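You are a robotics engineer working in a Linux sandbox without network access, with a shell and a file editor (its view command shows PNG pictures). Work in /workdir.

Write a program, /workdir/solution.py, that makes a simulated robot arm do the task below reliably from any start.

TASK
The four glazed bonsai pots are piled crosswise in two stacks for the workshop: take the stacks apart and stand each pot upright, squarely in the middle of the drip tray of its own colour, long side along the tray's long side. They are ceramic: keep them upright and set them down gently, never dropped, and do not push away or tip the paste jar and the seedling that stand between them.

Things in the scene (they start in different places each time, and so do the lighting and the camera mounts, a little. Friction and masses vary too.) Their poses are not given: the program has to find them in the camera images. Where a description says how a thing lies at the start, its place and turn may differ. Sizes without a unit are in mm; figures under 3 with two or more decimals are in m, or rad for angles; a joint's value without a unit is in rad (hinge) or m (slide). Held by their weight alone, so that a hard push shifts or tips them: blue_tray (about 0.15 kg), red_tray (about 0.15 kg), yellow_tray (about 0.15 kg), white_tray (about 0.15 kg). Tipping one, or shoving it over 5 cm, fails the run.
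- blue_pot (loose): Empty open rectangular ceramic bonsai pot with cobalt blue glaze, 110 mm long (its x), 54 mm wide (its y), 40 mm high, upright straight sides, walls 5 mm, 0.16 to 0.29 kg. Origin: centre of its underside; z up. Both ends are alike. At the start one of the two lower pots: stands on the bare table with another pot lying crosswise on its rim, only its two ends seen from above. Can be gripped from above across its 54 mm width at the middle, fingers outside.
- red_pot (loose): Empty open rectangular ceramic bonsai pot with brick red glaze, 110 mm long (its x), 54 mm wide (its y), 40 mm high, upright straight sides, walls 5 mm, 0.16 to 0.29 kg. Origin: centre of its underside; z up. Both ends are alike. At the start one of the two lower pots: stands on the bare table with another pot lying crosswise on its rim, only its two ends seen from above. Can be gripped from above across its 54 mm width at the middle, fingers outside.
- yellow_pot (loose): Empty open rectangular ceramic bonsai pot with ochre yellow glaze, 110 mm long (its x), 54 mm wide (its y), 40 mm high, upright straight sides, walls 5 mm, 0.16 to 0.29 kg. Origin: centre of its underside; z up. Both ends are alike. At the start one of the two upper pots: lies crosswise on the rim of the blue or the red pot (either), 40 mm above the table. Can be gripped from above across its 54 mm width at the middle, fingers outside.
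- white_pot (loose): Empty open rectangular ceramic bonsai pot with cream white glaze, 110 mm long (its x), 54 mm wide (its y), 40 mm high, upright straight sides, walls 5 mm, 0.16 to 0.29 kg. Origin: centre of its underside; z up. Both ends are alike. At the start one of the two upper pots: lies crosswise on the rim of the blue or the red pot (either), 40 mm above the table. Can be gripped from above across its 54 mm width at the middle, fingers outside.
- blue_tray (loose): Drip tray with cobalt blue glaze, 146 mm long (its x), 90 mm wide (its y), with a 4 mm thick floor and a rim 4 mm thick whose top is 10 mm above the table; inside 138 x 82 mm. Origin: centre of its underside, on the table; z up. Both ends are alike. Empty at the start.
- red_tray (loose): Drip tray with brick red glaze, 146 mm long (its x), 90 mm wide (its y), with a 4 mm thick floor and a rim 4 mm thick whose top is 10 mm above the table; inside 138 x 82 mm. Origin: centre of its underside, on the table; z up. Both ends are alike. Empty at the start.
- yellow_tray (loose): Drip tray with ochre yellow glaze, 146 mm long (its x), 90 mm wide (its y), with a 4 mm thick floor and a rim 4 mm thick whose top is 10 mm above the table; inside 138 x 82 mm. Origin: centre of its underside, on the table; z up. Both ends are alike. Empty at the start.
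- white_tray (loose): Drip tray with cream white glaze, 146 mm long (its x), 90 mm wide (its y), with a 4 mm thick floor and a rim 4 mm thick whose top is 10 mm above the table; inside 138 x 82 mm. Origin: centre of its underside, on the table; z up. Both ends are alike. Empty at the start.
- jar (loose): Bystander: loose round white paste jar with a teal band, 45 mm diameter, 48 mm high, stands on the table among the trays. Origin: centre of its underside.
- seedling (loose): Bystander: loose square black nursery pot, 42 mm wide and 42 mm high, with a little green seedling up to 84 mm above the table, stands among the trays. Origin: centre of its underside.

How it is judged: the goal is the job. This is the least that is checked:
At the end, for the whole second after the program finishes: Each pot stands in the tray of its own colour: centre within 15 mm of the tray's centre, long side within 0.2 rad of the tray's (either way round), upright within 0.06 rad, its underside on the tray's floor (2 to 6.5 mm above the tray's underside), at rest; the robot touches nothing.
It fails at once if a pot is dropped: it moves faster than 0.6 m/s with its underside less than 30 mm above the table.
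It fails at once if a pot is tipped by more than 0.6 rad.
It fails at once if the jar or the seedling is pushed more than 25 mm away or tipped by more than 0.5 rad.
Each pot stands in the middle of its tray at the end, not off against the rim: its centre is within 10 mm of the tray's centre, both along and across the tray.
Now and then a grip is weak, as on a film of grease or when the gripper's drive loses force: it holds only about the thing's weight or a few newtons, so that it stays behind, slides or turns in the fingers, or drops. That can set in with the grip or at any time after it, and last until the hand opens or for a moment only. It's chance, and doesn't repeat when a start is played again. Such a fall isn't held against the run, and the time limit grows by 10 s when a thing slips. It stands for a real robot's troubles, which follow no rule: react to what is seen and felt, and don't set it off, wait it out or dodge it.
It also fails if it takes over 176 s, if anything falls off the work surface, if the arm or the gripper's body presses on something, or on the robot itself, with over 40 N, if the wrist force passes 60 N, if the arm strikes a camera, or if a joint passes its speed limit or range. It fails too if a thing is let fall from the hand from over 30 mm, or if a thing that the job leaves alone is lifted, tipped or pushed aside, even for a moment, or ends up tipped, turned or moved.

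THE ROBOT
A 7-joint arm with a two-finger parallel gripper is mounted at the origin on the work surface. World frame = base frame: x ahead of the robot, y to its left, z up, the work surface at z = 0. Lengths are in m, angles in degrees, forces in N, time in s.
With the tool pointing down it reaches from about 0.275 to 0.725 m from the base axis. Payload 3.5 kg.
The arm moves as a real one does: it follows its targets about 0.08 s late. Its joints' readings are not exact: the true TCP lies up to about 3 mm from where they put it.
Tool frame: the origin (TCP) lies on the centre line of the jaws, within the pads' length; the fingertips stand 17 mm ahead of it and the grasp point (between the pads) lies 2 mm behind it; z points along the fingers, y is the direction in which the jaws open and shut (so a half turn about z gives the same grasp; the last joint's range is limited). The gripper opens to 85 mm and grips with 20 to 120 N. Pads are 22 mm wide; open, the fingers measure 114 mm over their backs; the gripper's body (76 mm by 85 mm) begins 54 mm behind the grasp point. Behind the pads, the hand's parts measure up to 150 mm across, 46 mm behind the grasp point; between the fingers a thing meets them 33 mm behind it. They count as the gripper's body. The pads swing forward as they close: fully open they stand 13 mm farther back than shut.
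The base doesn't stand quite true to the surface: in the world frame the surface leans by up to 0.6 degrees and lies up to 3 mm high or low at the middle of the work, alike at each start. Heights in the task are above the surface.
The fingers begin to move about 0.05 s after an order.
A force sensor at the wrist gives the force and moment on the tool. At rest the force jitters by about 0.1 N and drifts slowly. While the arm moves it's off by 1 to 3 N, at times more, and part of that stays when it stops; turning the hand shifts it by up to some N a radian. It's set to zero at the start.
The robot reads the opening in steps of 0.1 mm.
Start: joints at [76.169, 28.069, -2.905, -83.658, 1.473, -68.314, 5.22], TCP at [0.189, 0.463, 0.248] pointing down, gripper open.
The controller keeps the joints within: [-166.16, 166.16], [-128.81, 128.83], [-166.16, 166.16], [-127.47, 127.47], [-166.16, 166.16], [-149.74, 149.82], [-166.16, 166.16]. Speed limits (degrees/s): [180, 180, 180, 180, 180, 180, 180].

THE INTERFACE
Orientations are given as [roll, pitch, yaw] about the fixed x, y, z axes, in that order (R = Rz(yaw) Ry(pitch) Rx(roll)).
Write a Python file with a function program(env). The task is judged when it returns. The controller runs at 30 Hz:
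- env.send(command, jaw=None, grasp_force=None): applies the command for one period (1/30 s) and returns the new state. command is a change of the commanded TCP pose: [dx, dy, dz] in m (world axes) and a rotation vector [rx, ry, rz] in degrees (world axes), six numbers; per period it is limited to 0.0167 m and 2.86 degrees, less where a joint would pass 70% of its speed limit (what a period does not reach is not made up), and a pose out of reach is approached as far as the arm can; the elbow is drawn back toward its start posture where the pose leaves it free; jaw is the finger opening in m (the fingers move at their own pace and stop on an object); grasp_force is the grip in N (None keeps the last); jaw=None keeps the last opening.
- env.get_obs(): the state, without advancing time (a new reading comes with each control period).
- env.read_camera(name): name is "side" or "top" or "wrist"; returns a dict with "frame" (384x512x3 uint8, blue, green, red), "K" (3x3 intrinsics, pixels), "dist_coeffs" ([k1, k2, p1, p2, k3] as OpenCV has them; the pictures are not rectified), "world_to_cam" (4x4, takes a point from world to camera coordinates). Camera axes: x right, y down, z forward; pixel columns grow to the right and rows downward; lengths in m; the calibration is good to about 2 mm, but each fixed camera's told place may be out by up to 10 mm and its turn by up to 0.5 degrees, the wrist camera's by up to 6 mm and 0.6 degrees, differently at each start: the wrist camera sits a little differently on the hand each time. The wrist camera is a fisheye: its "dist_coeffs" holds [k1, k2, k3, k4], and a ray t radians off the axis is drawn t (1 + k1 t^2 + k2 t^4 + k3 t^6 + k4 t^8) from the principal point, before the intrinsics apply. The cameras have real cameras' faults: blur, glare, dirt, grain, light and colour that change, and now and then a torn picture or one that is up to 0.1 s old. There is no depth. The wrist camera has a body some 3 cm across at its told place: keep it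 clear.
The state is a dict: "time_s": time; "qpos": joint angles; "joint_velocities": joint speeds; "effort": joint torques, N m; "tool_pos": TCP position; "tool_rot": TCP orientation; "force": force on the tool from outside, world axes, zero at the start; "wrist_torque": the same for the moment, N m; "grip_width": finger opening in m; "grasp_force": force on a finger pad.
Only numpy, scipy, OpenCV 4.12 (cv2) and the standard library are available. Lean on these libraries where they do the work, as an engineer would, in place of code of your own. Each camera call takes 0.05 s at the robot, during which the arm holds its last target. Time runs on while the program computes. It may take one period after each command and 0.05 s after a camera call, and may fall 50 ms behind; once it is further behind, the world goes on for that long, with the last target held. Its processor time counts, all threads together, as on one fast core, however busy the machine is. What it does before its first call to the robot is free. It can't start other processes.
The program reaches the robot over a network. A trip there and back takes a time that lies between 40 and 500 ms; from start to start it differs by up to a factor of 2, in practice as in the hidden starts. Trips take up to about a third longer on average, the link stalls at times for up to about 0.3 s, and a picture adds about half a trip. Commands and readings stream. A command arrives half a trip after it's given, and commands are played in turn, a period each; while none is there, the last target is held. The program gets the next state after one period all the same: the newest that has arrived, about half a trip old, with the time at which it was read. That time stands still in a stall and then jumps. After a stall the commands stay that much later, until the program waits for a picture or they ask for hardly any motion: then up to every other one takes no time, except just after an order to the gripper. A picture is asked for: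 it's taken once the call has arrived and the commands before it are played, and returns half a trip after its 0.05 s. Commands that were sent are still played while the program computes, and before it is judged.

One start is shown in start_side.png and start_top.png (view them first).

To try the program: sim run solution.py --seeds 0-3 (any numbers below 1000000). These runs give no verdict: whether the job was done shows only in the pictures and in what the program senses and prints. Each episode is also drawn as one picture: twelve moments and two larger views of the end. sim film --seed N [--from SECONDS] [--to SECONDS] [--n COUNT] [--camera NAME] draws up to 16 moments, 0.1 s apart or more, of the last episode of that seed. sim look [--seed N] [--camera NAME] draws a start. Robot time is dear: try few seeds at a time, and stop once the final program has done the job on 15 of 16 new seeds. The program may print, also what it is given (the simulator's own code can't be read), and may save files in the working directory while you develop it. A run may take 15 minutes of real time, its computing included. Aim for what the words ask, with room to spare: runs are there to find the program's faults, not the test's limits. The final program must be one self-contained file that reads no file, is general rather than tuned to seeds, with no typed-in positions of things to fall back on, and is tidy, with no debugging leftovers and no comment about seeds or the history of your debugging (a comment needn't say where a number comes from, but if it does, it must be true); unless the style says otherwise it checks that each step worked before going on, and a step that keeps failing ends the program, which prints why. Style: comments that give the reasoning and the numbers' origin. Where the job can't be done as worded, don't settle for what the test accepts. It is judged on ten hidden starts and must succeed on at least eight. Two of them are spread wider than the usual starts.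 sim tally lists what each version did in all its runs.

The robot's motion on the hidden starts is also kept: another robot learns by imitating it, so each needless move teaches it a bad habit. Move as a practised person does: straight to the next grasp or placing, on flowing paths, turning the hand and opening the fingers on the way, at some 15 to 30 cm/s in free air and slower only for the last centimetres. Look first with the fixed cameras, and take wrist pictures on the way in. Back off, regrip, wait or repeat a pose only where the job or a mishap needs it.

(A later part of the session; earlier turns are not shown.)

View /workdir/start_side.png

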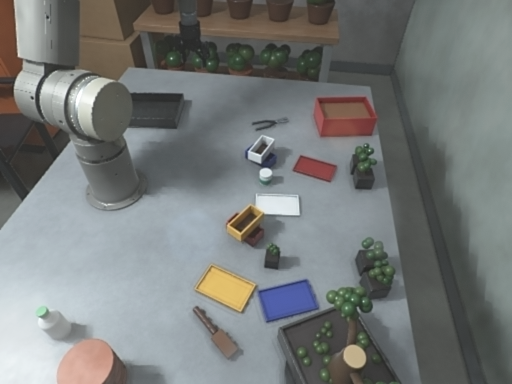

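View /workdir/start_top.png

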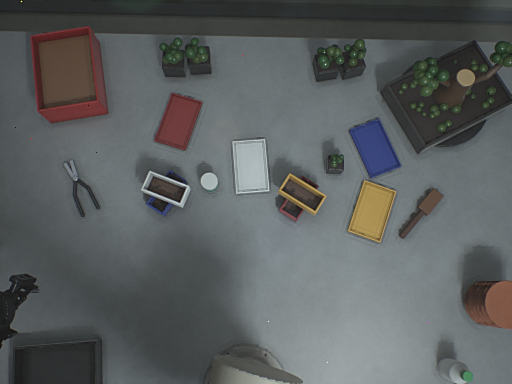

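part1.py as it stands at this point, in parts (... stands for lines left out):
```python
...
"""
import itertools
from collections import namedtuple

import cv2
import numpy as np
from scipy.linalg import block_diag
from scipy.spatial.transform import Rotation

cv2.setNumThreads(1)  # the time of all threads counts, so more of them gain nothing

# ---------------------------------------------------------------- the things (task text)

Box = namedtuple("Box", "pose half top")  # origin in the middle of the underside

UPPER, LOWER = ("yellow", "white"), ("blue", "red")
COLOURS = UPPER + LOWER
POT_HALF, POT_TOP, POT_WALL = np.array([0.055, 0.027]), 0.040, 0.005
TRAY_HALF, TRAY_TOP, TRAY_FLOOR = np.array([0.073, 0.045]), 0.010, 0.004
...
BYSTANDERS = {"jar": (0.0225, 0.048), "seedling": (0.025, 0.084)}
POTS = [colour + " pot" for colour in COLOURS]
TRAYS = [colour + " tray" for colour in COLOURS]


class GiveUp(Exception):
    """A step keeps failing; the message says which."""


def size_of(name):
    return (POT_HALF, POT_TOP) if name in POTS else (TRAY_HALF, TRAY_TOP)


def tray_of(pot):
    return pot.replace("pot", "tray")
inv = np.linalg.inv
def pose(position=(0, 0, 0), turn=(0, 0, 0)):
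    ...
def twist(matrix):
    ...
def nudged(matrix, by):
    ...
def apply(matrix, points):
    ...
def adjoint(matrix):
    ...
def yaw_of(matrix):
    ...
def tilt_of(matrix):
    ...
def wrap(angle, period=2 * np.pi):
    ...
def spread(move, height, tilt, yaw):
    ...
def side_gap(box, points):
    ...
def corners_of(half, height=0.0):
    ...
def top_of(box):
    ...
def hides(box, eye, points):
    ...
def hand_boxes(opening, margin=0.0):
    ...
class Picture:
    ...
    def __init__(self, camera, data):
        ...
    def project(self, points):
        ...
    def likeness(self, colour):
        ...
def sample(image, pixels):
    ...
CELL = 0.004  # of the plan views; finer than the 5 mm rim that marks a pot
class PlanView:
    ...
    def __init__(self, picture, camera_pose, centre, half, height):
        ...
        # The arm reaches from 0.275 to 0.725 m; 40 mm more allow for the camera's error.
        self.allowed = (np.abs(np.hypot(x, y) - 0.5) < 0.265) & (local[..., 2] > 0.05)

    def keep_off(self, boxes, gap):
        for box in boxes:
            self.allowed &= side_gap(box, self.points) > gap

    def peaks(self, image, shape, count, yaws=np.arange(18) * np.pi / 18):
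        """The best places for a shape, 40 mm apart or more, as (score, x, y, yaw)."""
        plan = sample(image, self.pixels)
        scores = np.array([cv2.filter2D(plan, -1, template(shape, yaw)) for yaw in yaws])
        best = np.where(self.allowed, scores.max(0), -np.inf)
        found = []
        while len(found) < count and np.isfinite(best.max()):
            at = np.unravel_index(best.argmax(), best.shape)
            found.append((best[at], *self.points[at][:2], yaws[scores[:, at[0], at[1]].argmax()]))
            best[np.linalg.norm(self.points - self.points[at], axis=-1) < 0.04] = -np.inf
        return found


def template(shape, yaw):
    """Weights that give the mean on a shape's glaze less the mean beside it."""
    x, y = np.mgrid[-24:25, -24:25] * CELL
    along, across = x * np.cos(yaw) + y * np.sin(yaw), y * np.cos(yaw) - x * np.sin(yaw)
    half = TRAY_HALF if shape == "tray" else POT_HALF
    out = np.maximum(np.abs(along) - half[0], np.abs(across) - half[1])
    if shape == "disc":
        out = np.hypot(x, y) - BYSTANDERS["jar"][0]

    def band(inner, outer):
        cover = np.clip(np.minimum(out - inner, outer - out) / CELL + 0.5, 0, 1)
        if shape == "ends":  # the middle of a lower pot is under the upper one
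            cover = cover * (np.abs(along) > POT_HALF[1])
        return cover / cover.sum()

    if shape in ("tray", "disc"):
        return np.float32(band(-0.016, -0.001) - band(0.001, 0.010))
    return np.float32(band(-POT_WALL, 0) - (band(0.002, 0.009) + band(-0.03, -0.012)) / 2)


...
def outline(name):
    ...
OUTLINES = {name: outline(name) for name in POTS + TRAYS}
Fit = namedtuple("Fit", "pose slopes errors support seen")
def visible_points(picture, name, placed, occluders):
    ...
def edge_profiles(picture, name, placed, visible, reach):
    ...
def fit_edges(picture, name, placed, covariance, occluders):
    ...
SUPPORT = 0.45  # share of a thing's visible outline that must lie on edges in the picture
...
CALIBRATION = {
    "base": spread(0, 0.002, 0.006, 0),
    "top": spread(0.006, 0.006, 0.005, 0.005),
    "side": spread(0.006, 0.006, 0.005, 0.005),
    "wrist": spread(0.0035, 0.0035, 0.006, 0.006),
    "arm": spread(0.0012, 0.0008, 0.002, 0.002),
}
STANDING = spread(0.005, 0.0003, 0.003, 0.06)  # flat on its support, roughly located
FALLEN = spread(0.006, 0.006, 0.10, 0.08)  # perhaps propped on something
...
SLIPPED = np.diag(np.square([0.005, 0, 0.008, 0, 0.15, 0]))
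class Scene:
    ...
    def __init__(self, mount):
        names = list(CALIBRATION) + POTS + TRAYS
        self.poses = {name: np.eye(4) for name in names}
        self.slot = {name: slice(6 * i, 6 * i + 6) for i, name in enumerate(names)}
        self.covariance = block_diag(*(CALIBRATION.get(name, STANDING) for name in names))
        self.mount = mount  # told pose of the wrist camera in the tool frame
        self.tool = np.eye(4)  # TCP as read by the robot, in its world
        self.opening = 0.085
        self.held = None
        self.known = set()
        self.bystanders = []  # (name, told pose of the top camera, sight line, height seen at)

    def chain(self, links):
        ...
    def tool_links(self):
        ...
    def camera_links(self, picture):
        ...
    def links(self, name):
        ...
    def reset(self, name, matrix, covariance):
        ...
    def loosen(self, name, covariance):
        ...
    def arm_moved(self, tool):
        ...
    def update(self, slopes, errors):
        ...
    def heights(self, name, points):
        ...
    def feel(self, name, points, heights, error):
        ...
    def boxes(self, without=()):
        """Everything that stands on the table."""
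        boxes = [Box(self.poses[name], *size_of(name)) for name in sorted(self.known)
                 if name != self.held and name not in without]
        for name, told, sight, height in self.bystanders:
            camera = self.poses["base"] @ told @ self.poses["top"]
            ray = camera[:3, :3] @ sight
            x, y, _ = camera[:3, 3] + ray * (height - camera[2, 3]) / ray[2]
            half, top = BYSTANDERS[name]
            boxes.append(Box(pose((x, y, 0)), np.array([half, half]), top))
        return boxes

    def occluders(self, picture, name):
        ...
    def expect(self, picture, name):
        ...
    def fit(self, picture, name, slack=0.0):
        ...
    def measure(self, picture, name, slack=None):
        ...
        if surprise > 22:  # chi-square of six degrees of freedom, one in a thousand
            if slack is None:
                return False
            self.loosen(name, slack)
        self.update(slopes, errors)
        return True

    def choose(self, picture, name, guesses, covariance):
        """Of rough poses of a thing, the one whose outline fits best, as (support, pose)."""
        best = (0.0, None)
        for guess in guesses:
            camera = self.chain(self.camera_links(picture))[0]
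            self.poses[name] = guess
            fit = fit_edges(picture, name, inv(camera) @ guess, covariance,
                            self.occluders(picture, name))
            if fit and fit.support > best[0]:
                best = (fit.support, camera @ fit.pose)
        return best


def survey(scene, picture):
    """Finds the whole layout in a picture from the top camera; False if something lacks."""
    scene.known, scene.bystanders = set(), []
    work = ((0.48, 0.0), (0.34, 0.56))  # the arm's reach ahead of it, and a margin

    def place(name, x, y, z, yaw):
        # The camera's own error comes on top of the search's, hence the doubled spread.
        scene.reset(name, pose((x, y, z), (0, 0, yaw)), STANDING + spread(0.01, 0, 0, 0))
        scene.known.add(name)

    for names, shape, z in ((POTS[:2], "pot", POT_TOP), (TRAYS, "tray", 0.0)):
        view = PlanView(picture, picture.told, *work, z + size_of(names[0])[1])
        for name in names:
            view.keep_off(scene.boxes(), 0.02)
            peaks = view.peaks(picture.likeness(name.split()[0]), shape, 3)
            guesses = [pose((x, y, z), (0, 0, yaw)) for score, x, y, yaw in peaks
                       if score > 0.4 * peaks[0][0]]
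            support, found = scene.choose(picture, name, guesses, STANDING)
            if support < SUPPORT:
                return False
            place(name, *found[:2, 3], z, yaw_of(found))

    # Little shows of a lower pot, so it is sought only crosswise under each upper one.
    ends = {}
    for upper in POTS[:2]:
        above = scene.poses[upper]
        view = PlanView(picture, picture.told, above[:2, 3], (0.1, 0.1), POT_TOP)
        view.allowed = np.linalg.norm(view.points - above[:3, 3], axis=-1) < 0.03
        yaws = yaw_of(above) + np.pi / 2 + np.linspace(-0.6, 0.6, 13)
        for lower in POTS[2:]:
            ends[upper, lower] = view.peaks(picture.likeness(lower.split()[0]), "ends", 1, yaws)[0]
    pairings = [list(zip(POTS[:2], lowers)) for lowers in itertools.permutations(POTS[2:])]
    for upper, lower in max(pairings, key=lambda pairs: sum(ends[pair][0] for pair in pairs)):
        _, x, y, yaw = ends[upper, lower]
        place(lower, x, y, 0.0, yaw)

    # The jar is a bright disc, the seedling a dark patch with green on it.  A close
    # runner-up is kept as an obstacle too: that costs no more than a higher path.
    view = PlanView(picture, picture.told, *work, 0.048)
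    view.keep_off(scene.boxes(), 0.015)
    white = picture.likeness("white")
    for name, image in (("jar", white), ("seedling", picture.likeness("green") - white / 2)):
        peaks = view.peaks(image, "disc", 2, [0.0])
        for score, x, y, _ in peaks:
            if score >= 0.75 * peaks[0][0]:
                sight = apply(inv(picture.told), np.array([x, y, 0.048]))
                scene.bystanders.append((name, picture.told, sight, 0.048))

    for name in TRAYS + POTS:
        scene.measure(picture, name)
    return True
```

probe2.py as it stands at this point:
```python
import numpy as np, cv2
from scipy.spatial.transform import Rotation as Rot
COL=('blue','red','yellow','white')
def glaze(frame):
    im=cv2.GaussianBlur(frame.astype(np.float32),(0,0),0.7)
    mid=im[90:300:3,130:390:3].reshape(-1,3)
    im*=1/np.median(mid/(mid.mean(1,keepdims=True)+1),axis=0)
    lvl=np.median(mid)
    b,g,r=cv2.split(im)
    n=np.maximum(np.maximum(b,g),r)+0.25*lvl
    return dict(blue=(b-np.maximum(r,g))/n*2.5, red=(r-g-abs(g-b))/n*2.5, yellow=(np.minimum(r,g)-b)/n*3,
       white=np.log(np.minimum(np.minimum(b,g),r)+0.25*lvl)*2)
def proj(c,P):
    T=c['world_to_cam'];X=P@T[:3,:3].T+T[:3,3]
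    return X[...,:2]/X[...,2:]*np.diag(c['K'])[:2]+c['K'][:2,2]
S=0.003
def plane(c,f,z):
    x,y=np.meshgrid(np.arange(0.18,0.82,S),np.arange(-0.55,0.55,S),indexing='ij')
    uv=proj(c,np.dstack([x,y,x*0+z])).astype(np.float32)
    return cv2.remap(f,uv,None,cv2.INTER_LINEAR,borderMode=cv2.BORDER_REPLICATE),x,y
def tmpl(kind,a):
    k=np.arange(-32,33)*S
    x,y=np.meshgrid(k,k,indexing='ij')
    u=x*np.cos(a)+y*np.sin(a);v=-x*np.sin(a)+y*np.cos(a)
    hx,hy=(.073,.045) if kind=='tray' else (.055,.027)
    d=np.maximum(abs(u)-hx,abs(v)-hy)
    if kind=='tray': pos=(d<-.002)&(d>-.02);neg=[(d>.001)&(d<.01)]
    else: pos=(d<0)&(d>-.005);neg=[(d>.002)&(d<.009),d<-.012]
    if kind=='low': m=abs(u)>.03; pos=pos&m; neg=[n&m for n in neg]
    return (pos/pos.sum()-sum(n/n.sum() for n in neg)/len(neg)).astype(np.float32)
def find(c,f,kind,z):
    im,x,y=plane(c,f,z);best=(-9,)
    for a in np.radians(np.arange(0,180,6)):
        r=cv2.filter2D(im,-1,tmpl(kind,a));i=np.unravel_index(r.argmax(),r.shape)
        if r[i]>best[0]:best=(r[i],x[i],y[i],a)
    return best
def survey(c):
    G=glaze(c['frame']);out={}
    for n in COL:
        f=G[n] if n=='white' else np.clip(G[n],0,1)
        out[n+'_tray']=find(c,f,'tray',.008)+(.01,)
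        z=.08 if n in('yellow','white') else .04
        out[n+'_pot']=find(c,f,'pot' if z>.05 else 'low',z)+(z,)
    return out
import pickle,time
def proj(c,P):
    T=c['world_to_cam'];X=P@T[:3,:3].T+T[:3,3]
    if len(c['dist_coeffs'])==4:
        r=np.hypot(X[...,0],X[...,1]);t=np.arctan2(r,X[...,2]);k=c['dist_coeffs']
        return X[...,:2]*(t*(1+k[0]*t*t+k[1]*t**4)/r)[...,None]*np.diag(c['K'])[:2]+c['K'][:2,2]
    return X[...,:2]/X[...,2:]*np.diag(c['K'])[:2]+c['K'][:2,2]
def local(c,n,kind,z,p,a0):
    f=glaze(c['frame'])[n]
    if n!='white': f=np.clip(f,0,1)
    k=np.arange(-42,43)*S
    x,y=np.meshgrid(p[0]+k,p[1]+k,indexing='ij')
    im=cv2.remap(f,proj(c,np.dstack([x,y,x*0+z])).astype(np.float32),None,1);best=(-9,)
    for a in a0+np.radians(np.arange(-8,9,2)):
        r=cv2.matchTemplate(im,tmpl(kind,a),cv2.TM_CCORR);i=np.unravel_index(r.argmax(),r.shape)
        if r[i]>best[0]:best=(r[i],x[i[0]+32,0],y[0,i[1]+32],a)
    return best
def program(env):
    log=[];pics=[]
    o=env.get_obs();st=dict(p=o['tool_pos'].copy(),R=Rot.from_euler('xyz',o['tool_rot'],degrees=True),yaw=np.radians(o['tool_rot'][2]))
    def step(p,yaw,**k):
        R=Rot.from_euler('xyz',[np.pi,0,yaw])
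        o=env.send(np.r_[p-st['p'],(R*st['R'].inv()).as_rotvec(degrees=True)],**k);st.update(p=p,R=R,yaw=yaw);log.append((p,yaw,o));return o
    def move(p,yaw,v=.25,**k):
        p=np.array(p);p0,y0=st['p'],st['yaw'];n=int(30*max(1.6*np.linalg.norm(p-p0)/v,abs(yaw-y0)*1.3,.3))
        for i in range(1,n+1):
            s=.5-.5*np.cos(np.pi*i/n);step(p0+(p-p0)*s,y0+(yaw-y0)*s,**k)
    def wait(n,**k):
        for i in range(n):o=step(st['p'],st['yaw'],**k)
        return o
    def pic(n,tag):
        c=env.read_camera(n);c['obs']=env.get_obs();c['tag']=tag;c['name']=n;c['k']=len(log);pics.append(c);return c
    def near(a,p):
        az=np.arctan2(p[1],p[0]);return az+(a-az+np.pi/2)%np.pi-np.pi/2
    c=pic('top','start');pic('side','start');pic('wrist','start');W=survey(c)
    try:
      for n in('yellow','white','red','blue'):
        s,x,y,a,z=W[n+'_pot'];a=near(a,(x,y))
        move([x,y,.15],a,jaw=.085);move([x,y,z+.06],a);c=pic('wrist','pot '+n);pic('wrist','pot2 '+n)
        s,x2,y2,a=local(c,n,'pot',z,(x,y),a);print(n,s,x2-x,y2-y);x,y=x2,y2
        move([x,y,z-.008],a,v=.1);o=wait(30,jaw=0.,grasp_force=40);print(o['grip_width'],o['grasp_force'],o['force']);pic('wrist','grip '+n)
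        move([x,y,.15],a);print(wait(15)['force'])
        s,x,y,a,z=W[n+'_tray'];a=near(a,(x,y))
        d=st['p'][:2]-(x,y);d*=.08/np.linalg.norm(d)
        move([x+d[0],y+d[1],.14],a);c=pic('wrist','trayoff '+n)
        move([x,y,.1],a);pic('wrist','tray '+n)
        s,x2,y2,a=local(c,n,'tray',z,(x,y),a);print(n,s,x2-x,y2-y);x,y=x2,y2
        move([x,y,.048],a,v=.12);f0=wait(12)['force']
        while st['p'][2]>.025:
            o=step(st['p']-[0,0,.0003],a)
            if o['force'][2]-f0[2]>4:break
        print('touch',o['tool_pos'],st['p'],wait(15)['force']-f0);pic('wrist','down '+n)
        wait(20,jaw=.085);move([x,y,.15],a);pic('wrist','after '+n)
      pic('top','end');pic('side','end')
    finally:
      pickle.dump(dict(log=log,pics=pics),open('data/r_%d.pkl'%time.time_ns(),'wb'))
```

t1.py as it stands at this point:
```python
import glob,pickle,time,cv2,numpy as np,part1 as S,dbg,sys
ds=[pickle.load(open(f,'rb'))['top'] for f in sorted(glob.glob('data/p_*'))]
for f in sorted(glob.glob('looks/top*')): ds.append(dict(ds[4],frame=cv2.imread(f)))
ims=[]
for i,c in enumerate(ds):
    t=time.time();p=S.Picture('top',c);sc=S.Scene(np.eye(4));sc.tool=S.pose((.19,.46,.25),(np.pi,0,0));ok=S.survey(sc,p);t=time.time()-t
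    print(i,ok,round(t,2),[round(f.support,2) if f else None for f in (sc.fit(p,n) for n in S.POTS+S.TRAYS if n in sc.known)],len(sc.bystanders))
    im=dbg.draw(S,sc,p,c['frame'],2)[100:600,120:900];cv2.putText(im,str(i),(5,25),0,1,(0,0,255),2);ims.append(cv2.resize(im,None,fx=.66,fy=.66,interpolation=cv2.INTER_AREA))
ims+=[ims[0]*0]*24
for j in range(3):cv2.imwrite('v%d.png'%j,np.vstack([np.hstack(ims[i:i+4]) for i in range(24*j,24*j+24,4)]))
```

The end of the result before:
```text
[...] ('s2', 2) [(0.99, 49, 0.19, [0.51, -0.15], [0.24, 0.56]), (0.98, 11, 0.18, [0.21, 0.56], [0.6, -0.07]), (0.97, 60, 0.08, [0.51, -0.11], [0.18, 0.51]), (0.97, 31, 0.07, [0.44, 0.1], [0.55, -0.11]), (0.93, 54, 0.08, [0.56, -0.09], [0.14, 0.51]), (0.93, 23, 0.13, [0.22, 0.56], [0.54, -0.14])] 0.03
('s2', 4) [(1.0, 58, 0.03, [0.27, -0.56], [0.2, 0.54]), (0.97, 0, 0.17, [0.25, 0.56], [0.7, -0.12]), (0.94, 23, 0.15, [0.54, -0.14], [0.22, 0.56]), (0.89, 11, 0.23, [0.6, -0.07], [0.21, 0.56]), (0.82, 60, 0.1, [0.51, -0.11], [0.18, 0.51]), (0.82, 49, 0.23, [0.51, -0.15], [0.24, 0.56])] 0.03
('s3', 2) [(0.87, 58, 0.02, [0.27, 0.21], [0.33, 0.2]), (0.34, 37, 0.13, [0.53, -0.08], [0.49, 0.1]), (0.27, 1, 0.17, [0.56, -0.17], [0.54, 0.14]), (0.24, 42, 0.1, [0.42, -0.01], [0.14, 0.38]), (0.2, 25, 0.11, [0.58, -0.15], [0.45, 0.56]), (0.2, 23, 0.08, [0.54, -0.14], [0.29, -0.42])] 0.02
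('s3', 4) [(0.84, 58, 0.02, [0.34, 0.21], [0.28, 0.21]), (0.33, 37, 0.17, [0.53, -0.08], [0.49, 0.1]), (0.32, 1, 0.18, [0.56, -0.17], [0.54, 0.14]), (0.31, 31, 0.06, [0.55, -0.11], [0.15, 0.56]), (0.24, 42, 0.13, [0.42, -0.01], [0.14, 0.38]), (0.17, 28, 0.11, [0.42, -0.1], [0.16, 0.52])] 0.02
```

```bash
cd /workdir; python3 - <<'E'
s=open('part1.py').read()
s=s.replace('''    def peaks(self, image, shape, count, yaws=np.arange(18) * np.pi / 18):
        """The best places for a shape, 40 mm apart or more, as (score, x, y, yaw)."""
        plan = sample(image, self.pixels)
        scores = np.array([cv2.filter2D(plan, -1, template(shape, yaw)) for yaw in yaws])
        best = np.where(self.allowed, scores.max(0), -np.inf)
''','''    def peaks(self, image, shape, count, yaws=np.arange(18) * np.pi / 18):
        """The best places for a shape, 40 mm apart or more, as (score, x, y, yaw)."""
        plan = sample(image, self.pixels)
        scores = np.array([cv2.filter2D(plan, -1, template(shape, yaw)) for yaw in yaws])
        # A disc must stand out on all sides, unlike a gap between two dark things.
        best = np.sort(scores, axis=0)[:3].mean(0) if shape == "disc" else scores.max(0)
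        best = np.where(self.allowed, best, -np.inf)
''')
s=s.replace('''    if shape == "disc":
        out = np.hypot(x, y) - BYSTANDERS["jar"][0]
''','''    part = 1.0
    if shape == "ends":  # the middle of a lower pot is under the upper one
        part = np.abs(along) > POT_HALF[1]
    if shape == "disc":  # only the sector that faces `yaw`
        out = np.hypot(x, y) - BYSTANDERS["jar"][0]
        part = along > np.abs(across)
''')
s=s.replace('''        cover = np.clip(np.minimum(out - inner, outer - out) / CELL + 0.5, 0, 1)
        if shape == "ends":  # the middle of a lower pot is under the upper one
            cover = cover * (np.abs(along) > POT_HALF[1])
''','''        cover = part * np.clip(np.minimum(out - inner, outer - out) / CELL + 0.5, 0, 1)
''')
a=s.index('    # The jar is a bright disc');b=s.index('    for name in TRAYS + POTS:\n        scene.measure')
s=s[:a]+'''    # The jar is a white disc and the seedling a green one, both about 48 mm up.  One that
    # has a close runner-up counts as not found, and all paths are then kept high.
    view = PlanView(picture, picture.told, *work, BYSTANDERS["jar"][1])
    view.keep_off(scene.boxes(), 0.015)
    for name, colour in (("jar", "white"), ("seedling", "green")):
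        best, second = view.peaks(picture.likeness(colour), "disc", 2, np.arange(8) * np.pi / 4)
        if second[0] < 0.7 * best[0]:
            spot = np.array([*best[1:3], BYSTANDERS["jar"][1]])
            scene.bystanders[name] = (picture.told, apply(inv(picture.told), spot))

'''+s[b:]
s=s.replace("set(), []\n","set(), {}\n").replace("self.bystanders = []  # (name, told pose of the top camera, sight line, height seen at)","self.bystanders = {}  # name: the top camera's told pose, and its sight line to it")
s=s.replace("for name, told, sight, height in self.bystanders:","for name, (told, sight) in self.bystanders.items():").replace("(height - camera[2, 3])",'(BYSTANDERS["jar"][1] - camera[2, 3])')
s=s.replace("(0.34, 0.56))  # the arm's reach ahead of it, and a margin","(0.34, 0.50))  # centre and half size of the table that the arm serves")
a=s.index('    def choose(');b=s.index('def survey')
s=s[:a]+'''    def choose(self, picture, name, guesses, covariance):
        """Of rough poses of a thing, the one that fits best; None if none fits."""
        camera = self.chain(self.camera_links(picture))[0]
        parent = inv(camera) @ self.chain(self.links(name)[:-1])[0]
        occluders = self.occluders(picture, name)
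        fits = [fit_edges(picture, name, parent @ guess, covariance, occluders) for guess in guesses]
        fits = [fit for fit in fits if fit and fit.support > SUPPORT and fit.seen > 30]
        return inv(parent) @ max(fits, key=lambda fit: fit.support).pose if fits else None


'''+s[b:]
s=s.replace('''            support, found = scene.choose(picture, name, guesses, STANDING)
            if support < SUPPORT:''','''            found = scene.choose(picture, name, guesses, STANDING)
            if found is None:''')
s=s.replace("        # The camera's own error comes on top of the search's, hence the doubled spread.\n","        # The camera's own error comes on top of the search's.\n")
s=s.replace("from scipy.spatial.transform import Rotation\n","from scipy.spatial.transform import Rotation, Slerp\n")
s=s.replace('''def size_of(name):''','''class Slipped(Exception):
    """The pot has left the fingers."""


class Bumped(Exception):
    """The hand or its pot met something on the way."""


def size_of(name):''')
open('part1.py','w').write(s)
E
cat > part2.py <<'E'


# ---------------------------------------------------------------- paths

RATE = 30  # commands a second
SPEED, CLIMB = 0.26, 0.18  # across and up or down: together about 0.3 m/s at most
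TURN_SPEED = np.radians(75)  # the controller allows 86 degrees a second
EASE = 14  # periods to get up to speed: about 1 m/s^2, which keeps the arm on its path
DOWN = pose(turn=(np.pi, 0, 0))  # tool pointing down, its x along the thing's x
HALF_TURN = pose(turn=(0, 0, np.pi))
YAW_RANGE = np.radians(130)  # either side of the arm's bearing; the last joint has 166
GRID = np.array(list(itertools.product((-1, 0, 1), repeat=2)))


def hand_points(opening, held=None):
    """Points on the lowest faces of the hand and of its pot, in the tool frame."""
    points = [apply(box.pose, np.c_[GRID * box.half, np.full(9, box.top)])
              for box in hand_boxes(opening)]
    if held is not None:
        points += [apply(held, np.c_[GRID * POT_HALF * (x, 1), np.zeros(9)]) for x in (1, 0.5)]
    return np.vstack(points)


def clearance(tool, points, boxes):
    """Least gap between the hand's points and the boxes."""
    points = apply(tool, points)
    return min((np.maximum(side_gap(box, points), points[:, 2] - top_of(box)).min()
                for box in boxes), default=np.inf)


def heights_needed(tools, points, boxes, margin, floor=0.0):
    """For each tool pose, the TCP height at which it passes `margin` over everything."""
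    placed = np.einsum("nij,pj->npi", tools[:, :3, :3], points) + tools[:, None, :3, 3]
    below = np.full(placed.shape[:2], floor)
    for box in boxes:
        below = np.maximum(below, (side_gap(box, placed) < margin) * top_of(box))
    return tools[:, 2, 3] + (below + margin - placed[..., 2]).max(1)


def progress(seconds):
    """From 0 to 1, a value a period: steady for `seconds`, with soft ends added."""
    speed = np.convolve(np.ones(int(seconds * RATE) + 1), np.hanning(EASE + 2)[1:-1])
    return np.cumsum(speed) / speed.sum()


def wrist_yaw(tool):
    """The hand's yaw, counted from the arm's bearing so that it follows the last joint."""
    bearing = np.arctan2(tool[1, 3], tool[0, 3])
    return bearing + wrap(yaw_of(tool) - bearing)


def least_turn(start, goals):
    """Of equivalent tool poses, the one in the wrist's range with the least turn to it."""
    in_range = [goal for goal in goals
                if abs(wrist_yaw(goal) - np.arctan2(goal[1, 3], goal[0, 3])) < YAW_RANGE]
    return min(in_range or goals, key=lambda goal: abs(wrist_yaw(goal) - wrist_yaw(start)))


def plan(start, goal, points, boxes, margin, floor=0.0):
    """Tool poses, one a period: a rise, a crossing and a descent blended into one arc.

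    The three overlap as far as the things below allow, so the hand leaves and enters a
    tight place vertically and cuts the corners everywhere else.
    """
    yaws = np.array([wrist_yaw(start), wrist_yaw(goal)])
    leans = Rotation.from_euler("z", -yaws[:, None]) * Rotation.from_matrix(
        [start[:3, :3], goal[:3, :3]])
    shift = goal[:2, 3] - start[:2, 3]
    angle = abs(yaws[1] - yaws[0]) + (leans[0].inv() * leans[1]).magnitude()
    share = np.r_[0, progress(max(np.linalg.norm(shift) / SPEED, angle / TURN_SPEED))]
    share = np.minimum(share, 1)
    line = np.tile(np.eye(4), (len(share), 1, 1))
    line[:, :3, :3] = (Rotation.from_euler("z", np.interp(share, (0, 1), yaws)[:, None])
                       * Slerp((0, 1), leans)(share)).as_matrix()
    line[:, :2, 3] = start[:2, 3] + share[:, None] * shift
    # Bow outward where the straight line would come near the inner limit of the reach.
    radius = np.linalg.norm(line[:, :2, 3], axis=1)
    bow = max(0.0, min(0.30, radius[0], radius[-1]) - radius.min())
    line[:, :2, 3] *= (1 + bow * np.sin(np.pi * share) / radius)[:, None]

    # Within 1.5 mm of either end the hand is as good as still, and may be low.
    sweep = np.linalg.norm(shift) + angle * POT_HALF[0]
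    needed = heights_needed(line, points, boxes, margin, floor)
    needed[np.minimum(share, 1 - share) * sweep < 0.0015] = -np.inf
    top = max(start[2, 3], goal[2, 3], needed.max())
    rise, fall = top - start[2, 3], top - goal[2, 3]
    up, down = progress(rise / CLIMB), progress(fall / CLIMB)

    def timed(crossing_from, descent_from):
        ticks = np.arange(max(crossing_from + len(line), descent_from + len(down), len(up)))
        index = np.clip(ticks - crossing_from, 0, len(line) - 1)
        z = (start[2, 3] + rise * np.interp(ticks, np.arange(len(up)), up)
             - fall * np.interp(ticks - descent_from, np.arange(len(down)), down, left=0))
        return index, z, (z > needed[index] - 1e-4).all()

    late = len(up) + len(line)
    crossing_from = next(k for k in range(late) if timed(k, 2 * late)[2])
    earliest = max(0, crossing_from + len(line) - len(down))
    index, z, _ = next(t for t in (timed(crossing_from, k) for k in itertools.count(earliest)) if t[2])
    path = line[index]
    path[:, 2, 3] = z
    return path


# ---------------------------------------------------------------- the robot

# The least that the gripper offers.  It is seven times a pot's weight, and it lets a pot
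# slide up in the pads rather than be pressed hard if it meets its tray early.
GRIP_FORCE = 20.0
SHUT = 0.035  # ordered opening when gripping: short of the 54 mm pot, so that a loss shows
BUMP = 15.0  # N; motion alone changes the reading by up to about half of that


class Robot:
    """Streams poses given in the robot's world, and watches the readings meanwhile."""

    def __init__(self, env):
        self.env = env
        self.state = env.get_obs()
        self.target = self.tool()

    def tool(self):
        turn = Rotation.from_euler("xyz", self.state["tool_rot"], degrees=True)
        return pose(self.state["tool_pos"], turn.as_rotvec())

    def step(self, target, jaw=None):
        turn = Rotation.from_matrix(target[:3, :3] @ self.target[:3, :3].T)
        command = np.r_[target[:3, 3] - self.target[:3, 3], turn.as_rotvec(degrees=True)]
        self.state = self.env.send(command, jaw=jaw, grasp_force=None if jaw is None else GRIP_FORCE)
        self.target = target

    def hold(self, periods, jaw=None):
        for period in range(periods):
            self.step(self.target, None if period else jaw)

    def has_pot(self):
        return abs(self.state["grip_width"] - 2 * POT_HALF[1]) < 0.005

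    def follow(self, path, holding, jaw=None):
        """Plays a path.  The opening `jaw` is ordered halfway, clear of the last pot."""
        at_rest = np.array(self.state["force"])
        for i, target in enumerate(path):
            self.step(target, jaw if i == len(path) // 2 else None)
            if np.linalg.norm(self.state["force"] - at_rest) > BUMP:
                self.back_off(0.005)
                raise Bumped
            if holding and not self.has_pot():
                lost_at = self.tool()
                for ahead in np.cumsum(np.linspace(0.9, 0, 8)):  # brake along the path
                    k, part = divmod(min(i + ahead, len(path) - 1), 1)
                    here, there = path[int(k)], path[min(int(k) + 1, len(path) - 1)]
                    self.step(nudged(here, part * twist(inv(here) @ there)))
                raise Slipped(lost_at)

    def back_off(self, height):
        """Takes back the commands that ran ahead of the reading, and rises by `height`."""
        goal = pose((0, 0, height)) @ self.tool()
        start, way = self.target, twist(inv(self.target) @ goal)
        periods = int(max(np.linalg.norm(way[:3]) / 0.012, np.linalg.norm(way[3:]) / 0.04)) + 1
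        for k in range(1, periods + 1):
            self.step(nudged(start, way * k / periods))

    def grip(self):
        """Shuts the fingers; True once they press on something as wide as a pot."""
        self.hold(1, SHUT)
        for _ in range(int(1.5 * RATE)):  # 0.3 s to shut, and the slowest link with a stall
            self.hold(1)
            if self.has_pot() and self.state["grasp_force"] > GRIP_FORCE / 2:
                return True
        return False

    def touch_down(self, expected, lowest):
        """Sinks until the pot bears on something, or the TCP reads `lowest`; True if felt.

        The arm is stiff, about 20 N/mm as measured, and its readings come late.  So it sinks
        at 4 mm/s, and hardly at all once it is 1.2 mm past the last height read as free.
        """
        start, forces = self.target[2, 3], []
        while self.state["tool_pos"][2] > lowest and self.target[2, 3] > lowest - 0.003:
            height, force = self.state["tool_pos"][2], self.state["force"][2]
            if not self.has_pot():
                raise Slipped(self.tool())
            # Near the tray, 2.5 N over the recent level is a touch: a pot sliding in a weak
            # grip gives that much, and creeping in free air gives under 1 N.
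            if forces and force - np.median(forces[-12:]) > (2.5 if height < expected else BUMP / 2):
                return True
            forces.append(force)
            ahead = min(start, height) - self.target[2, 3]
            self.step(pose((0, 0, -(0.004 if ahead < 0.0012 else 0.0007) / RATE)) @ self.target)
        return False

    def picture(self, camera):
        data = self.env.read_camera(camera)
        self.state = self.env.get_obs()
        # What the controller could not reach is not made up, so count on from the reading.
        lag = twist(inv(self.target) @ self.tool())
        if np.linalg.norm(lag[:3]) > 0.005 or np.linalg.norm(lag[3:]) > 0.03:
            self.target = self.tool()
        return Picture(camera, data)


# ---------------------------------------------------------------- the job

Grasp = namedtuple("Grasp", "shift height opening")
# With the TCP 28 mm up a pot's side, the pads cover 25 mm of it above its centre of mass
# and the tips stay 9 mm over the tray's rim.  The other grasps are for tight places.
GRASPS = [Grasp(*values) for values in itertools.product(
    (0.0, -0.012, 0.012, -0.024, 0.024), (0.028, 0.034, 0.040), (0.080, 0.072, 0.066))]
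RELEASE = 0.066  # opening that frees a pot, with 6 mm on each side
ROOM = 0.010  # gap wanted between the hand and a neighbour
HOVER = 0.050  # height over a grasp or placing from which the wrist camera sees it well
HOME = 0.006  # off-centre distance accepted, of the 10 mm allowed
TRIES = 6  # grasps of one pot before giving up


def grasp_pose(pot, grasp):
    return pot @ pose((grasp.shift, 0, grasp.height)) @ DOWN


def seat_of(tray):
    return tray @ pose((0, 0, TRAY_FLOOR))


def room_for(grasp, pot, tray, boxes):
    """Least gap to the neighbours when a pot is picked and placed with this grasp."""
    held = inv(grasp_pose(np.eye(4), grasp))
    seats = [seat_of(tray)] + [seat_of(tray) @ HALF_TURN] * bool(grasp.shift)
    return min(ROOM, clearance(grasp_pose(pot, grasp), hand_points(grasp.opening), boxes),
               *(clearance(grasp_pose(seat, grasp), hand_points(RELEASE, held), boxes)
                 for seat in seats))


class Job:
    def __init__(self, env):
        self.robot = Robot(env)
        wrist = self.robot.picture("wrist")
        self.scene = Scene(inv(self.robot.tool()) @ wrist.told)
        self.scene.tool = self.robot.tool()
        self.unchecked = set()  # pots set down and not seen since

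    # ---- moving and looking

    def hand(self):
        """The pose that the hand has been sent to."""
        return self.scene.poses["base"] @ self.robot.target @ self.scene.poses["arm"]

    def points(self):
        scene = self.scene
        return hand_points(scene.opening, scene.poses[scene.held] if scene.held else None)

    def move(self, goal, margin, jaw=None, floor=0.0):
        scene = self.scene
        path = plan(self.hand(), goal, self.points(), scene.boxes(), margin, floor)
        path = inv(scene.poses["base"]) @ path @ inv(scene.poses["arm"])
        scene.opening = jaw or scene.opening
        self.robot.follow(path, scene.held, jaw)

    def hover(self, goal, jaw=None):
        """Travels to above a pose, low but clear of everything, and comes to rest."""
        scene = self.scene
        # A carried pot gets the 25 mm more by which it can slide before it leaves the pads.
        margin = 0.030 if scene.held else 0.020
        floor = 0.0 if len(scene.bystanders) == len(BYSTANDERS) else BYSTANDERS["seedling"][1]
        goal = pose((0, 0, HOVER)) @ goal
        goal[2, 3] = max(goal[2, 3],
                         heights_needed(goal[None], self.points(), scene.boxes(), margin, floor)[0])
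        self.move(goal, margin, jaw, floor)
        self.robot.hold(3)  # the arm lags by 0.08 s and a picture may be 0.1 s old

    def look(self, camera):
        picture = self.robot.picture(camera)
        if camera == "wrist":
            self.scene.arm_moved(picture.told @ inv(self.scene.mount))
        return picture

    def look_around(self, picture, done):
        """Measures what else stands near: that calibrates, and checks pots set down before."""
        scene = self.scene
        for name in TRAYS + POTS:
            near = np.linalg.norm(scene.poses[name][:2, 3] - scene.tool[:2, 3]) < 0.3
            if (name in scene.known and name not in done and (near or picture.camera != "wrist")
                    and scene.measure(picture, name, STANDING if name in self.unchecked else None)):
                self.unchecked.discard(name)

    def search(self, picture, name):
        """Seeks a thing that is not where it was expected, within 20 cm of there."""
        scene = self.scene
        camera = scene.chain(scene.camera_links(picture))[0]
        image, guesses = picture.likeness(name.split()[0]), []
        for z in (0.0, POT_TOP) if name in POTS else (0.0,):
            view = PlanView(picture, camera, scene.poses[name][:2, 3], (0.2, 0.2),
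                            z + size_of(name)[1])
            guesses += [pose((x, y, z), (0, 0, yaw))
                        for _, x, y, yaw in view.peaks(image, name.split()[1], 2)]
        covariance = FALLEN if name in POTS else STANDING
        found = scene.choose(picture, name, guesses, covariance)
        if found is None:
            return False
        scene.reset(name, found, covariance)
        scene.known.add(name)
        scene.measure(picture, name)
        # A pot that seems to lie about flat on the table, a tray or a pot does lie flat.
        feet = corners_of(POT_HALF)
        level = max([0.0] + [top_of(box) if box.top > TRAY_TOP else TRAY_FLOOR
                             for box in scene.boxes([name]) if side_gap(box, found[:3, 3]) < 0])
        if name in POTS and np.abs(scene.heights(name, feet)[0] - level).max() < 0.005:
            scene.feel(name, feet, level, 0.0005)
        return True

    def see(self, name, picture):
        """Measures a thing on the table, searching for it and changing camera if need be."""
        scene = self.scene
        for camera in (None, "wrist", "top", "side"):
            picture = self.look(camera) if camera else picture
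            if name in scene.known and scene.measure(picture, name, STANDING):
                return True
            # A thing not known to have moved gets a second picture first: one may be torn.
            if (camera or name not in scene.known) and self.search(picture, name):
                return True
        return False

    def see_held(self, picture):
        """Measures how the pot sits in the fingers."""
        scene, pot = self.scene, self.scene.held
        if scene.measure(picture, pot, SLIPPED):
            return True
        guesses = [pose((0, 0, slide), (0, swing, 0)) @ scene.poses[pot]
                   for slide in (0.0, 0.015) for swing in (-0.5, -0.2, 0.2, 0.5)]
        found = scene.choose(picture, pot, guesses, SLIPPED / 2)
        if found is None:
            return False
        scene.poses[pot] = found
        scene.loosen(pot, SLIPPED)
        return scene.measure(picture, pot, SLIPPED)

    # ---- deciding

    def is_home(self, pot):
        scene = self.scene
        off = inv(seat_of(scene.poses[tray_of(pot)])) @ scene.chain(scene.links(pot))[0]
        return (pot in scene.known and np.abs(off[:2, 3]).max() < HOME and abs(off[2, 3]) < 0.004
                and abs(wrap(yaw_of(off), np.pi)) < 0.1 and tilt_of(off) < 0.05)

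    def next_pot(self, pots):
        """First pot of the order with the shortest empty trips and room at every step."""
        scene = self.scene

        def cost(order):
            poses, at, total = dict(scene.poses), self.hand()[:2, 3], 0.0
            for pot in order:
                others = [Box(poses[name], POT_HALF, POT_TOP) for name in POTS if name != pot]
                if any(side_gap(box, poses[pot][:3, 3]) < 0.02
                       and box.pose[2, 3] > poses[pot][2, 3] + POT_TOP / 2 for box in others):
                    return np.inf  # another pot lies on it
                tray = poses[tray_of(pot)]
                room = room_for(GRASPS[0], poses[pot], tray, others + bystanders)
                # A millimetre of missing room is worth a detour of 10 cm.
                total += np.linalg.norm(poses[pot][:2, 3] - at) + 100 * (ROOM - room)
                poses[pot], at = seat_of(tray), tray[:2, 3]
            return total

        bystanders = scene.boxes(POTS + TRAYS)
        return min(itertools.permutations(pots), key=cost)[0]

    def choose_grasp(self, pot):
        """The plainest grasp that leaves room, and the tool pose for it."""
        scene = self.scene
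        boxes, best = scene.boxes(TRAYS + [pot]), (-np.inf, None)
        for grasp in GRASPS:
            room = room_for(grasp, scene.poses[pot], scene.poses[tray_of(pot)], boxes)
            if room > best[0] + 0.002:
                best = (room, grasp)
            if best[0] > ROOM - 0.002:
                break
        tool = grasp_pose(scene.poses[pot], best[1])
        return least_turn(self.hand(), [tool, tool @ HALF_TURN]), best[1].opening

    def placing(self, pot):
        """The tool pose that seats the pot in its tray, however it sits in the fingers."""
        seat, held = seat_of(self.scene.poses[tray_of(pot)]), inv(self.scene.poses[pot])
        return least_turn(self.hand(), [seat @ held, seat @ HALF_TURN @ held])

    # ---- picking and placing

    def approach(self, pot):
        """Brings the open hand over a pot and measures the pot from there."""
        scene = self.scene
        for _ in range(4):
            self.hover(*self.choose_grasp(pot))
            picture = self.look("wrist")
            if not self.see(pot, picture):
                scene.known.discard(pot)
                scene.poses[pot] = pose((0, 0, 0.03)) @ scene.poses[pot]  # look from higher up
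                continue
            self.unchecked.discard(pot)
            self.look_around(picture, [pot])
            if tilt_of(scene.poses[pot]) > 0.6:
                raise GiveUp(f"the {pot} has tipped over and cannot be gripped from above")
            if np.linalg.norm(scene.poses[pot][:2, 3] - self.hand()[:2, 3]) < 0.06:
                return
        raise GiveUp(f"the {pot} cannot be found")

    def pick(self, pot):
        """Goes down from the hover and grips; False if the fingers find no firm hold."""
        scene, robot = self.scene, self.robot
        tool, opening = self.choose_grasp(pot)
        if opening != scene.opening:
            scene.opening = opening
            robot.hold(1, opening)
        self.move(tool, 0.010)
        if not robot.grip():
            robot.hold(8, opening)
            return False
        # The pads centre and square the pot.  Its height at this moment is well known,
        # which ties its place in the hand to the table for setting it down later.
        ends = np.array([[-POT_HALF[0], 0, 0], [POT_HALF[0], 0, 0]])
        scene.tool = robot.tool()
        tool = scene.chain(scene.tool_links())[0]
        if scene.poses[pot][:3, 0] @ tool[:3, 0] < 0:
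            scene.poses[pot] = scene.poses[pot] @ HALF_TURN
        heights, slopes = scene.heights(pot, ends)
        error = 0.0003 + np.sqrt(np.diag(slopes @ scene.covariance @ slopes.T).max())
        held = inv(tool) @ scene.poses[pot]
        swing = np.arctan2(-held[2, 0], held[0, 0])
        scene.reset(pot, pose(held[:3, 3] * (1, 0, 1), (0, swing, 0)) @ DOWN,
                    np.diag(np.square([0.003, 0.0005, 0.005, 0.008, 0.03, 0.008])))
        scene.held, scene.opening = pot, 2 * POT_HALF[1]
        scene.feel(pot, ends, heights, error)
        return True

    def set_down(self, pot):
        """Lowers the pot from the hover until it stands; True if it stands in its place."""
        scene, robot = self.scene, self.robot
        middle = np.zeros((1, 3))
        slopes = scene.heights(pot, middle)[1][0]
        doubt = 0.001 + 2 * np.sqrt(slopes @ scene.covariance @ slopes)
        self.move(pose((0, 0, doubt)) @ self.placing(pot), 0.008)
        start = robot.target[2, 3]
        felt = robot.touch_down(start + 0.002, start - 2 * doubt - 0.002)
        scene.tool = robot.tool()
        robot.back_off(0.0)
        if not (felt and self.is_home(pot)):
            return False
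        # A pot never hangs quite level, so it touches while its middle is a little higher.
        scene.feel(pot, middle, TRAY_FLOOR + 0.0004, 0.0007)
        return True

    def place(self, pot):
        scene, robot = self.scene, self.robot
        for _ in range(4):
            self.hover(self.placing(pot))
            picture = self.look("wrist")
            if not robot.has_pot():
                raise Slipped(robot.tool())
            if not (self.see_held(picture) and self.see(tray_of(pot), picture)):
                continue
            self.look_around(picture, [pot, tray_of(pot)])
            try:
                if self.set_down(pot):
                    break
            except Bumped:
                pass
            print(f"{pot}: did not touch down as expected, looking again")
        else:
            raise GiveUp(f"the {pot} cannot be set down in its tray")
        robot.hold(5, RELEASE)  # 0.05 s for the fingers to start, 0.1 s to open
        stands = scene.chain(scene.links(pot))[0]
        scene.held, scene.opening = None, RELEASE
        scene.reset(pot, pose((*stands[:2, 3], TRAY_FLOOR), (0, 0, yaw_of(stands))),
                    spread(0.002, 0.0003, 0.003, 0.02))
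        self.unchecked.add(pot)

    def transfer(self, pot):
        """One try at taking a pot to its tray.  Whether it is there is judged afterwards."""
        scene = self.scene
        try:
            self.approach(pot)
            if self.is_home(pot):
                return
            if self.pick(pot):
                self.place(pot)
            else:
                print(f"{pot}: no firm grip")
        except Slipped as slip:
            # Look for it under where it left the fingers, from a height that clears it
            # even if it has landed on another pot.
            print(f"{pot}: slipped out of the fingers")
            lost_at = scene.poses["base"] @ slip.args[0]
            scene.held = None
            scene.known.discard(pot)
            scene.poses[pot] = pose((*lost_at[:2, 3], POT_TOP + 0.01), (0, 0, yaw_of(lost_at)))
        except Bumped:
            if scene.held:
                raise GiveUp(f"the {pot} struck something unseen while it was carried")
            print(f"{pot}: the hand met something on the way in")

    def final_check(self):
        """Lifts the hand off the last pot, and looks at those not seen since their placing."""
        self.hover(self.hand())
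        for camera in ("wrist", "top", "side"):
            if self.unchecked:
                self.look_around(self.look(camera), [])

    def run(self):
        scene = self.scene
        if not any(survey(scene, self.look("top")) for _ in range(4)):
            raise GiveUp("the top camera does not show two stacks and four trays")
        self.look_around(self.look("side"), [])
        tries = dict.fromkeys(POTS, 0)
        while pots := [pot for pot in POTS if not self.is_home(pot)]:
            lost = [pot for pot in pots if pot not in scene.known]
            pot = lost[0] if lost else self.next_pot(pots)
            tries[pot] += 1
            if tries[pot] > TRIES:
                raise GiveUp(f"the {pot} is not in its tray after {TRIES} tries")
            self.transfer(pot)
            if all(map(self.is_home, POTS)):
                self.final_check()
        print("All four pots stand in their trays."
              + "".join(f" The {pot} was felt into place but not seen there." for pot in self.unchecked))


def program(env):
    try:
        Job(env).run()
    except GiveUp as reason:
        print(f"Stopped: {reason}.")
E
cat > harness.py <<'E'


import pickle as _pk, time as _t
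class _Env:
    def __init__(s,e): s.e=e;s.log=[];s.pics=[];s.calls=[]
    def send(s,c,**k):
        o=s.e.send(c,**k);s.log.append((np.array(c),k,o));s.calls.append(('s',o));return o
    def get_obs(s):
        o=s.e.get_obs();s.calls.append(('o',o));return o
    def read_camera(s,n):
        c=s.e.read_camera(n);s.pics.append(dict(c,name=n,k=len(s.log)));s.calls.append(('c',c));return c
_program=program
_L=[]
def _wrap(cls,name,fmt):
    f=getattr(cls,name)
    def g(self,*a,**k):
        r=f(self,*a,**k);m=fmt(self,r,*a,**k)
        if m:_L.append(m)
        return r
    setattr(cls,name,g)
_mm=lambda v:np.round(np.array(v)*1000,1).tolist()
_wrap(Scene,'feel',lambda s,r,n,p,h,e:None)
_feel=Scene.feel
def _f(s,n,p,h,e):
    if len(p)==1:
        x,sl=s.heights(n,p);off=inv(s.poses[tray_of(n)])@s.chain(s.links(n))[0]
        print(' %s t=%.1f touch z=%s sd=%s off=%s'%(n,_E.log[-1][2]['time_s'],_mm(x),_mm(np.sqrt(sl@s.covariance@sl.T)[0]),_mm(off[:2,3])))
    _feel(s,n,p,h,e)
Scene.feel=_f
def program(env):
    global _E
    _E=e=_Env(env);job=None
    try:
        try:
            job=Job(e);job.run()
        except GiveUp as r: print('Stopped',r)
        s=job.scene;print(' T=%.1f pics=%d'%(e.log[-1][2]['time_s'],len(e.pics)),'byst',len(s.bystanders),'base',_mm(twist(s.poses['base'])[2:5]),'wrist',_mm(twist(s.poses['wrist'])))
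        print(' final',[(_mm((inv(s.poses[tray_of(p)])@s.poses[p])[:2,3])) for p in POTS])
    finally:
        _pk.dump(dict(log=e.log,pics=e.pics,calls=e.calls),open('data/r_%d.pkl'%_t.time_ns(),'wb'))
E
cat > build.sh <<'E'
cat part1.py part2.py > solution.py; cat solution.py harness.py > dev.py
E
sh build.sh
cat > t3.py <<'E'
import glob,pickle,time,cv2,numpy as np,solution as S
ds=[pickle.load(open(f,'rb'))['top'] for f in sorted(glob.glob('data/p_*'))]
for f in sorted(glob.glob('looks/top*')): ds.append(dict(ds[4],frame=cv2.imread(f)))
for i,c in enumerate(ds):
    p=S.Picture('top',c);sc=S.Scene(np.eye(4));sc.tool=S.pose((.19,.46,.25),(np.pi,0,0));ok=S.survey(sc,p)
    j=S.Job.__new__(S.Job);j.scene=sc;j.hand=lambda:sc.tool
    pots=list(S.POTS);out=[];t=time.time()
    r=max(np.hypot(*sc.poses[n][:2,3]) for n in S.POTS+S.TRAYS)
    while pots:
        n=j.next_pot(pots);pots.remove(n);tool,op=j.choose_grasp(n);bx=sc.boxes(S.TRAYS+[n])
        g=S.inv(sc.poses[n])@tool
        room=S.room_for(S.Grasp(g[0,3],g[2,3],op),sc.poses[n],sc.poses[S.tray_of(n)],bx)
        if room<.0099 or op<.08 or g[2,3]>.029 or abs(g[0,3])>.001:out.append((n,round(g[0,3],3),round(g[2,3],3),op,round(room,4)))
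        sc.poses[n]=S.seat_of(sc.poses[S.tray_of(n)]);sc.tool=S.grasp_pose(sc.poses[n],S.GRASPS[0])
    print(i,ok,list(sc.bystanders) if len(sc.bystanders)<2 else '',round(r,3),round(time.time()-t,2),str(out).replace('np.float64',''))
E
python3 t3.py
```

```text
0 True  0.714 0.05 []
1 True  0.704 0.04 []
2 True  0.722 0.05 []
3 True  0.725 0.07 [('blue pot', (0.012), (0.028), 0.066, (0.0084))]
4 True  0.655 0.06 [('blue pot', (-0.012), (0.028), 0.08, 0.01)]
5 True  0.695 0.04 []
6 True  0.689 0.05 []
7 True  0.693 0.08 [('red pot', (0.024), (0.028), 0.072, (0.0086))]
8 True  0.705 0.05 []
9 True  0.735 0.06 [('blue pot', (0.012), (0.028), 0.08, 0.01)]
10 True  0.682 0.05 []
11 True  0.737 0.04 []
12 True  0.686 0.06 []
13 True  0.719 0.05 [('red pot', (0.0), (0.028), 0.08, (0.009))]
14 True  0.631 0.05 [('blue pot', (-0.0), (0.028), 0.066, (0.0099))]
15 True  0.729 0.07 [('blue pot', (-0.024), (0.028), 0.08, 0.01)]
16 True  0.703 0.04 []
17 True  0.717 0.05 []
18 True  0.733 0.05 []
19 True  0.701 0.04 []
20 True  0.686 0.05 []
21 True  0.705 0.05 []
22 True  0.701 0.04 []
23 True  0.721 0.04 []
24 True  0.728 0.05 []
25 True  0.695 0.04 []
26 True  0.728 0.04 []
27 True  0.691 0.05 []
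28 True  0.693 0.04 []
29 True  0.701 0.05 []
30 True  0.737 0.04 []
31 True  0.686 0.04 [('yellow pot', (-0.0), (0.028), 0.08, (0.0098))]
32 True  0.694 0.04 []
33 True  0.725 0.04 []
34 True  0.671 0.05 [('red pot', (0.0), (0.028), 0.072, (0.0092))]
35 True  0.629 0.05 []
36 True  0.721 0.05 []
37 True  0.674 0.04 []
38 True  0.706 0.08 [('red pot', (0.024), (0.028), 0.072, (0.0082))]
39 True  0.731 0.04 []
40 True  0.67 0.05 [('blue pot', (0.0), (0.028), 0.072, 0.01)]
41 True  0.697 0.05 []
42 True  0.695 0.04 []
43 True  0.704 0.05 []
44 True  0.731 0.04 []
45 True  0.657 0.04 []
46 True ['seedling'] 0.711 0.04 []
47 True  0.723 0.09 [('yellow pot', (-0.0), (0.04), 0.08, (0.0034))]
48 True  0.744 0.05 []
49 True  0.699 0.04 []
50 True  0.742 0.04 []
51 True  0.716 0.04 []
52 True  0.688 0.04 []
53 True  0.701 0.05 []
54 True  0.707 0.04 []
55 True  0.684 0.04 []
56 True  0.673 0.04 []
57 True  0.654 0.04 []
58 True ['jar'] 0.722 0.04 []
59 True  0.661 0.04 []
60 True  0.713 0.05 []
61 True  0.707 0.05 []
62 True  0.712 0.05 []
63 True  0.61 0.09 [('blue pot', (-0.024), (0.034), 0.066, (-0.0043))]
64 True  0.7 0.05 []
65 True  0.678 0.05 []
66 True  0.709 0.05 []
67 True  0.661 0.04 []
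```

```bash
cd /workdir; time sim run dev.py --seeds 1
```

```text
seed 1: ran (34.47 s, 1.02 s of it while the program computed)
  peaks (forces smoothed over 0.04 s; joint_speed as a share of its limit): {'wrist_N': 12.77, 'joint_speed': 0.36}
  printed:
     yellow pot t=8.7 touch z=[4.3] sd=[0.9] off=[1.2, -0.6]
    red pot: the hand met something on the way in
    red pot: did not touch down as expected, looking again
    red pot: did not touch down as expected, looking again
     red pot t=21.4 touch z=[7.0] sd=[1.3] off=[-0.3, 0.4]
     white pot t=29.6 touch z=[4.0] sd=[0.9] off=[1.2, -0.5]
    Stopped the blue pot struck something unseen while it was carried
     T=33.0 pics=12 byst 2 base [-1.0, 0.1, -1.6] wrist [3.5, -1.7, 2.3, 12.9, 1.5, 3.7]
     final [[1.8, 0.6], [3.8, -2.8], [-706.6, 57.3], [0.8, 0.5]]
seed 1 drawn, picture: /workdir/pics/film_10_1.png
1 run

real	0m39.955s
user	0m0.022s
sys	0m0.011s
```

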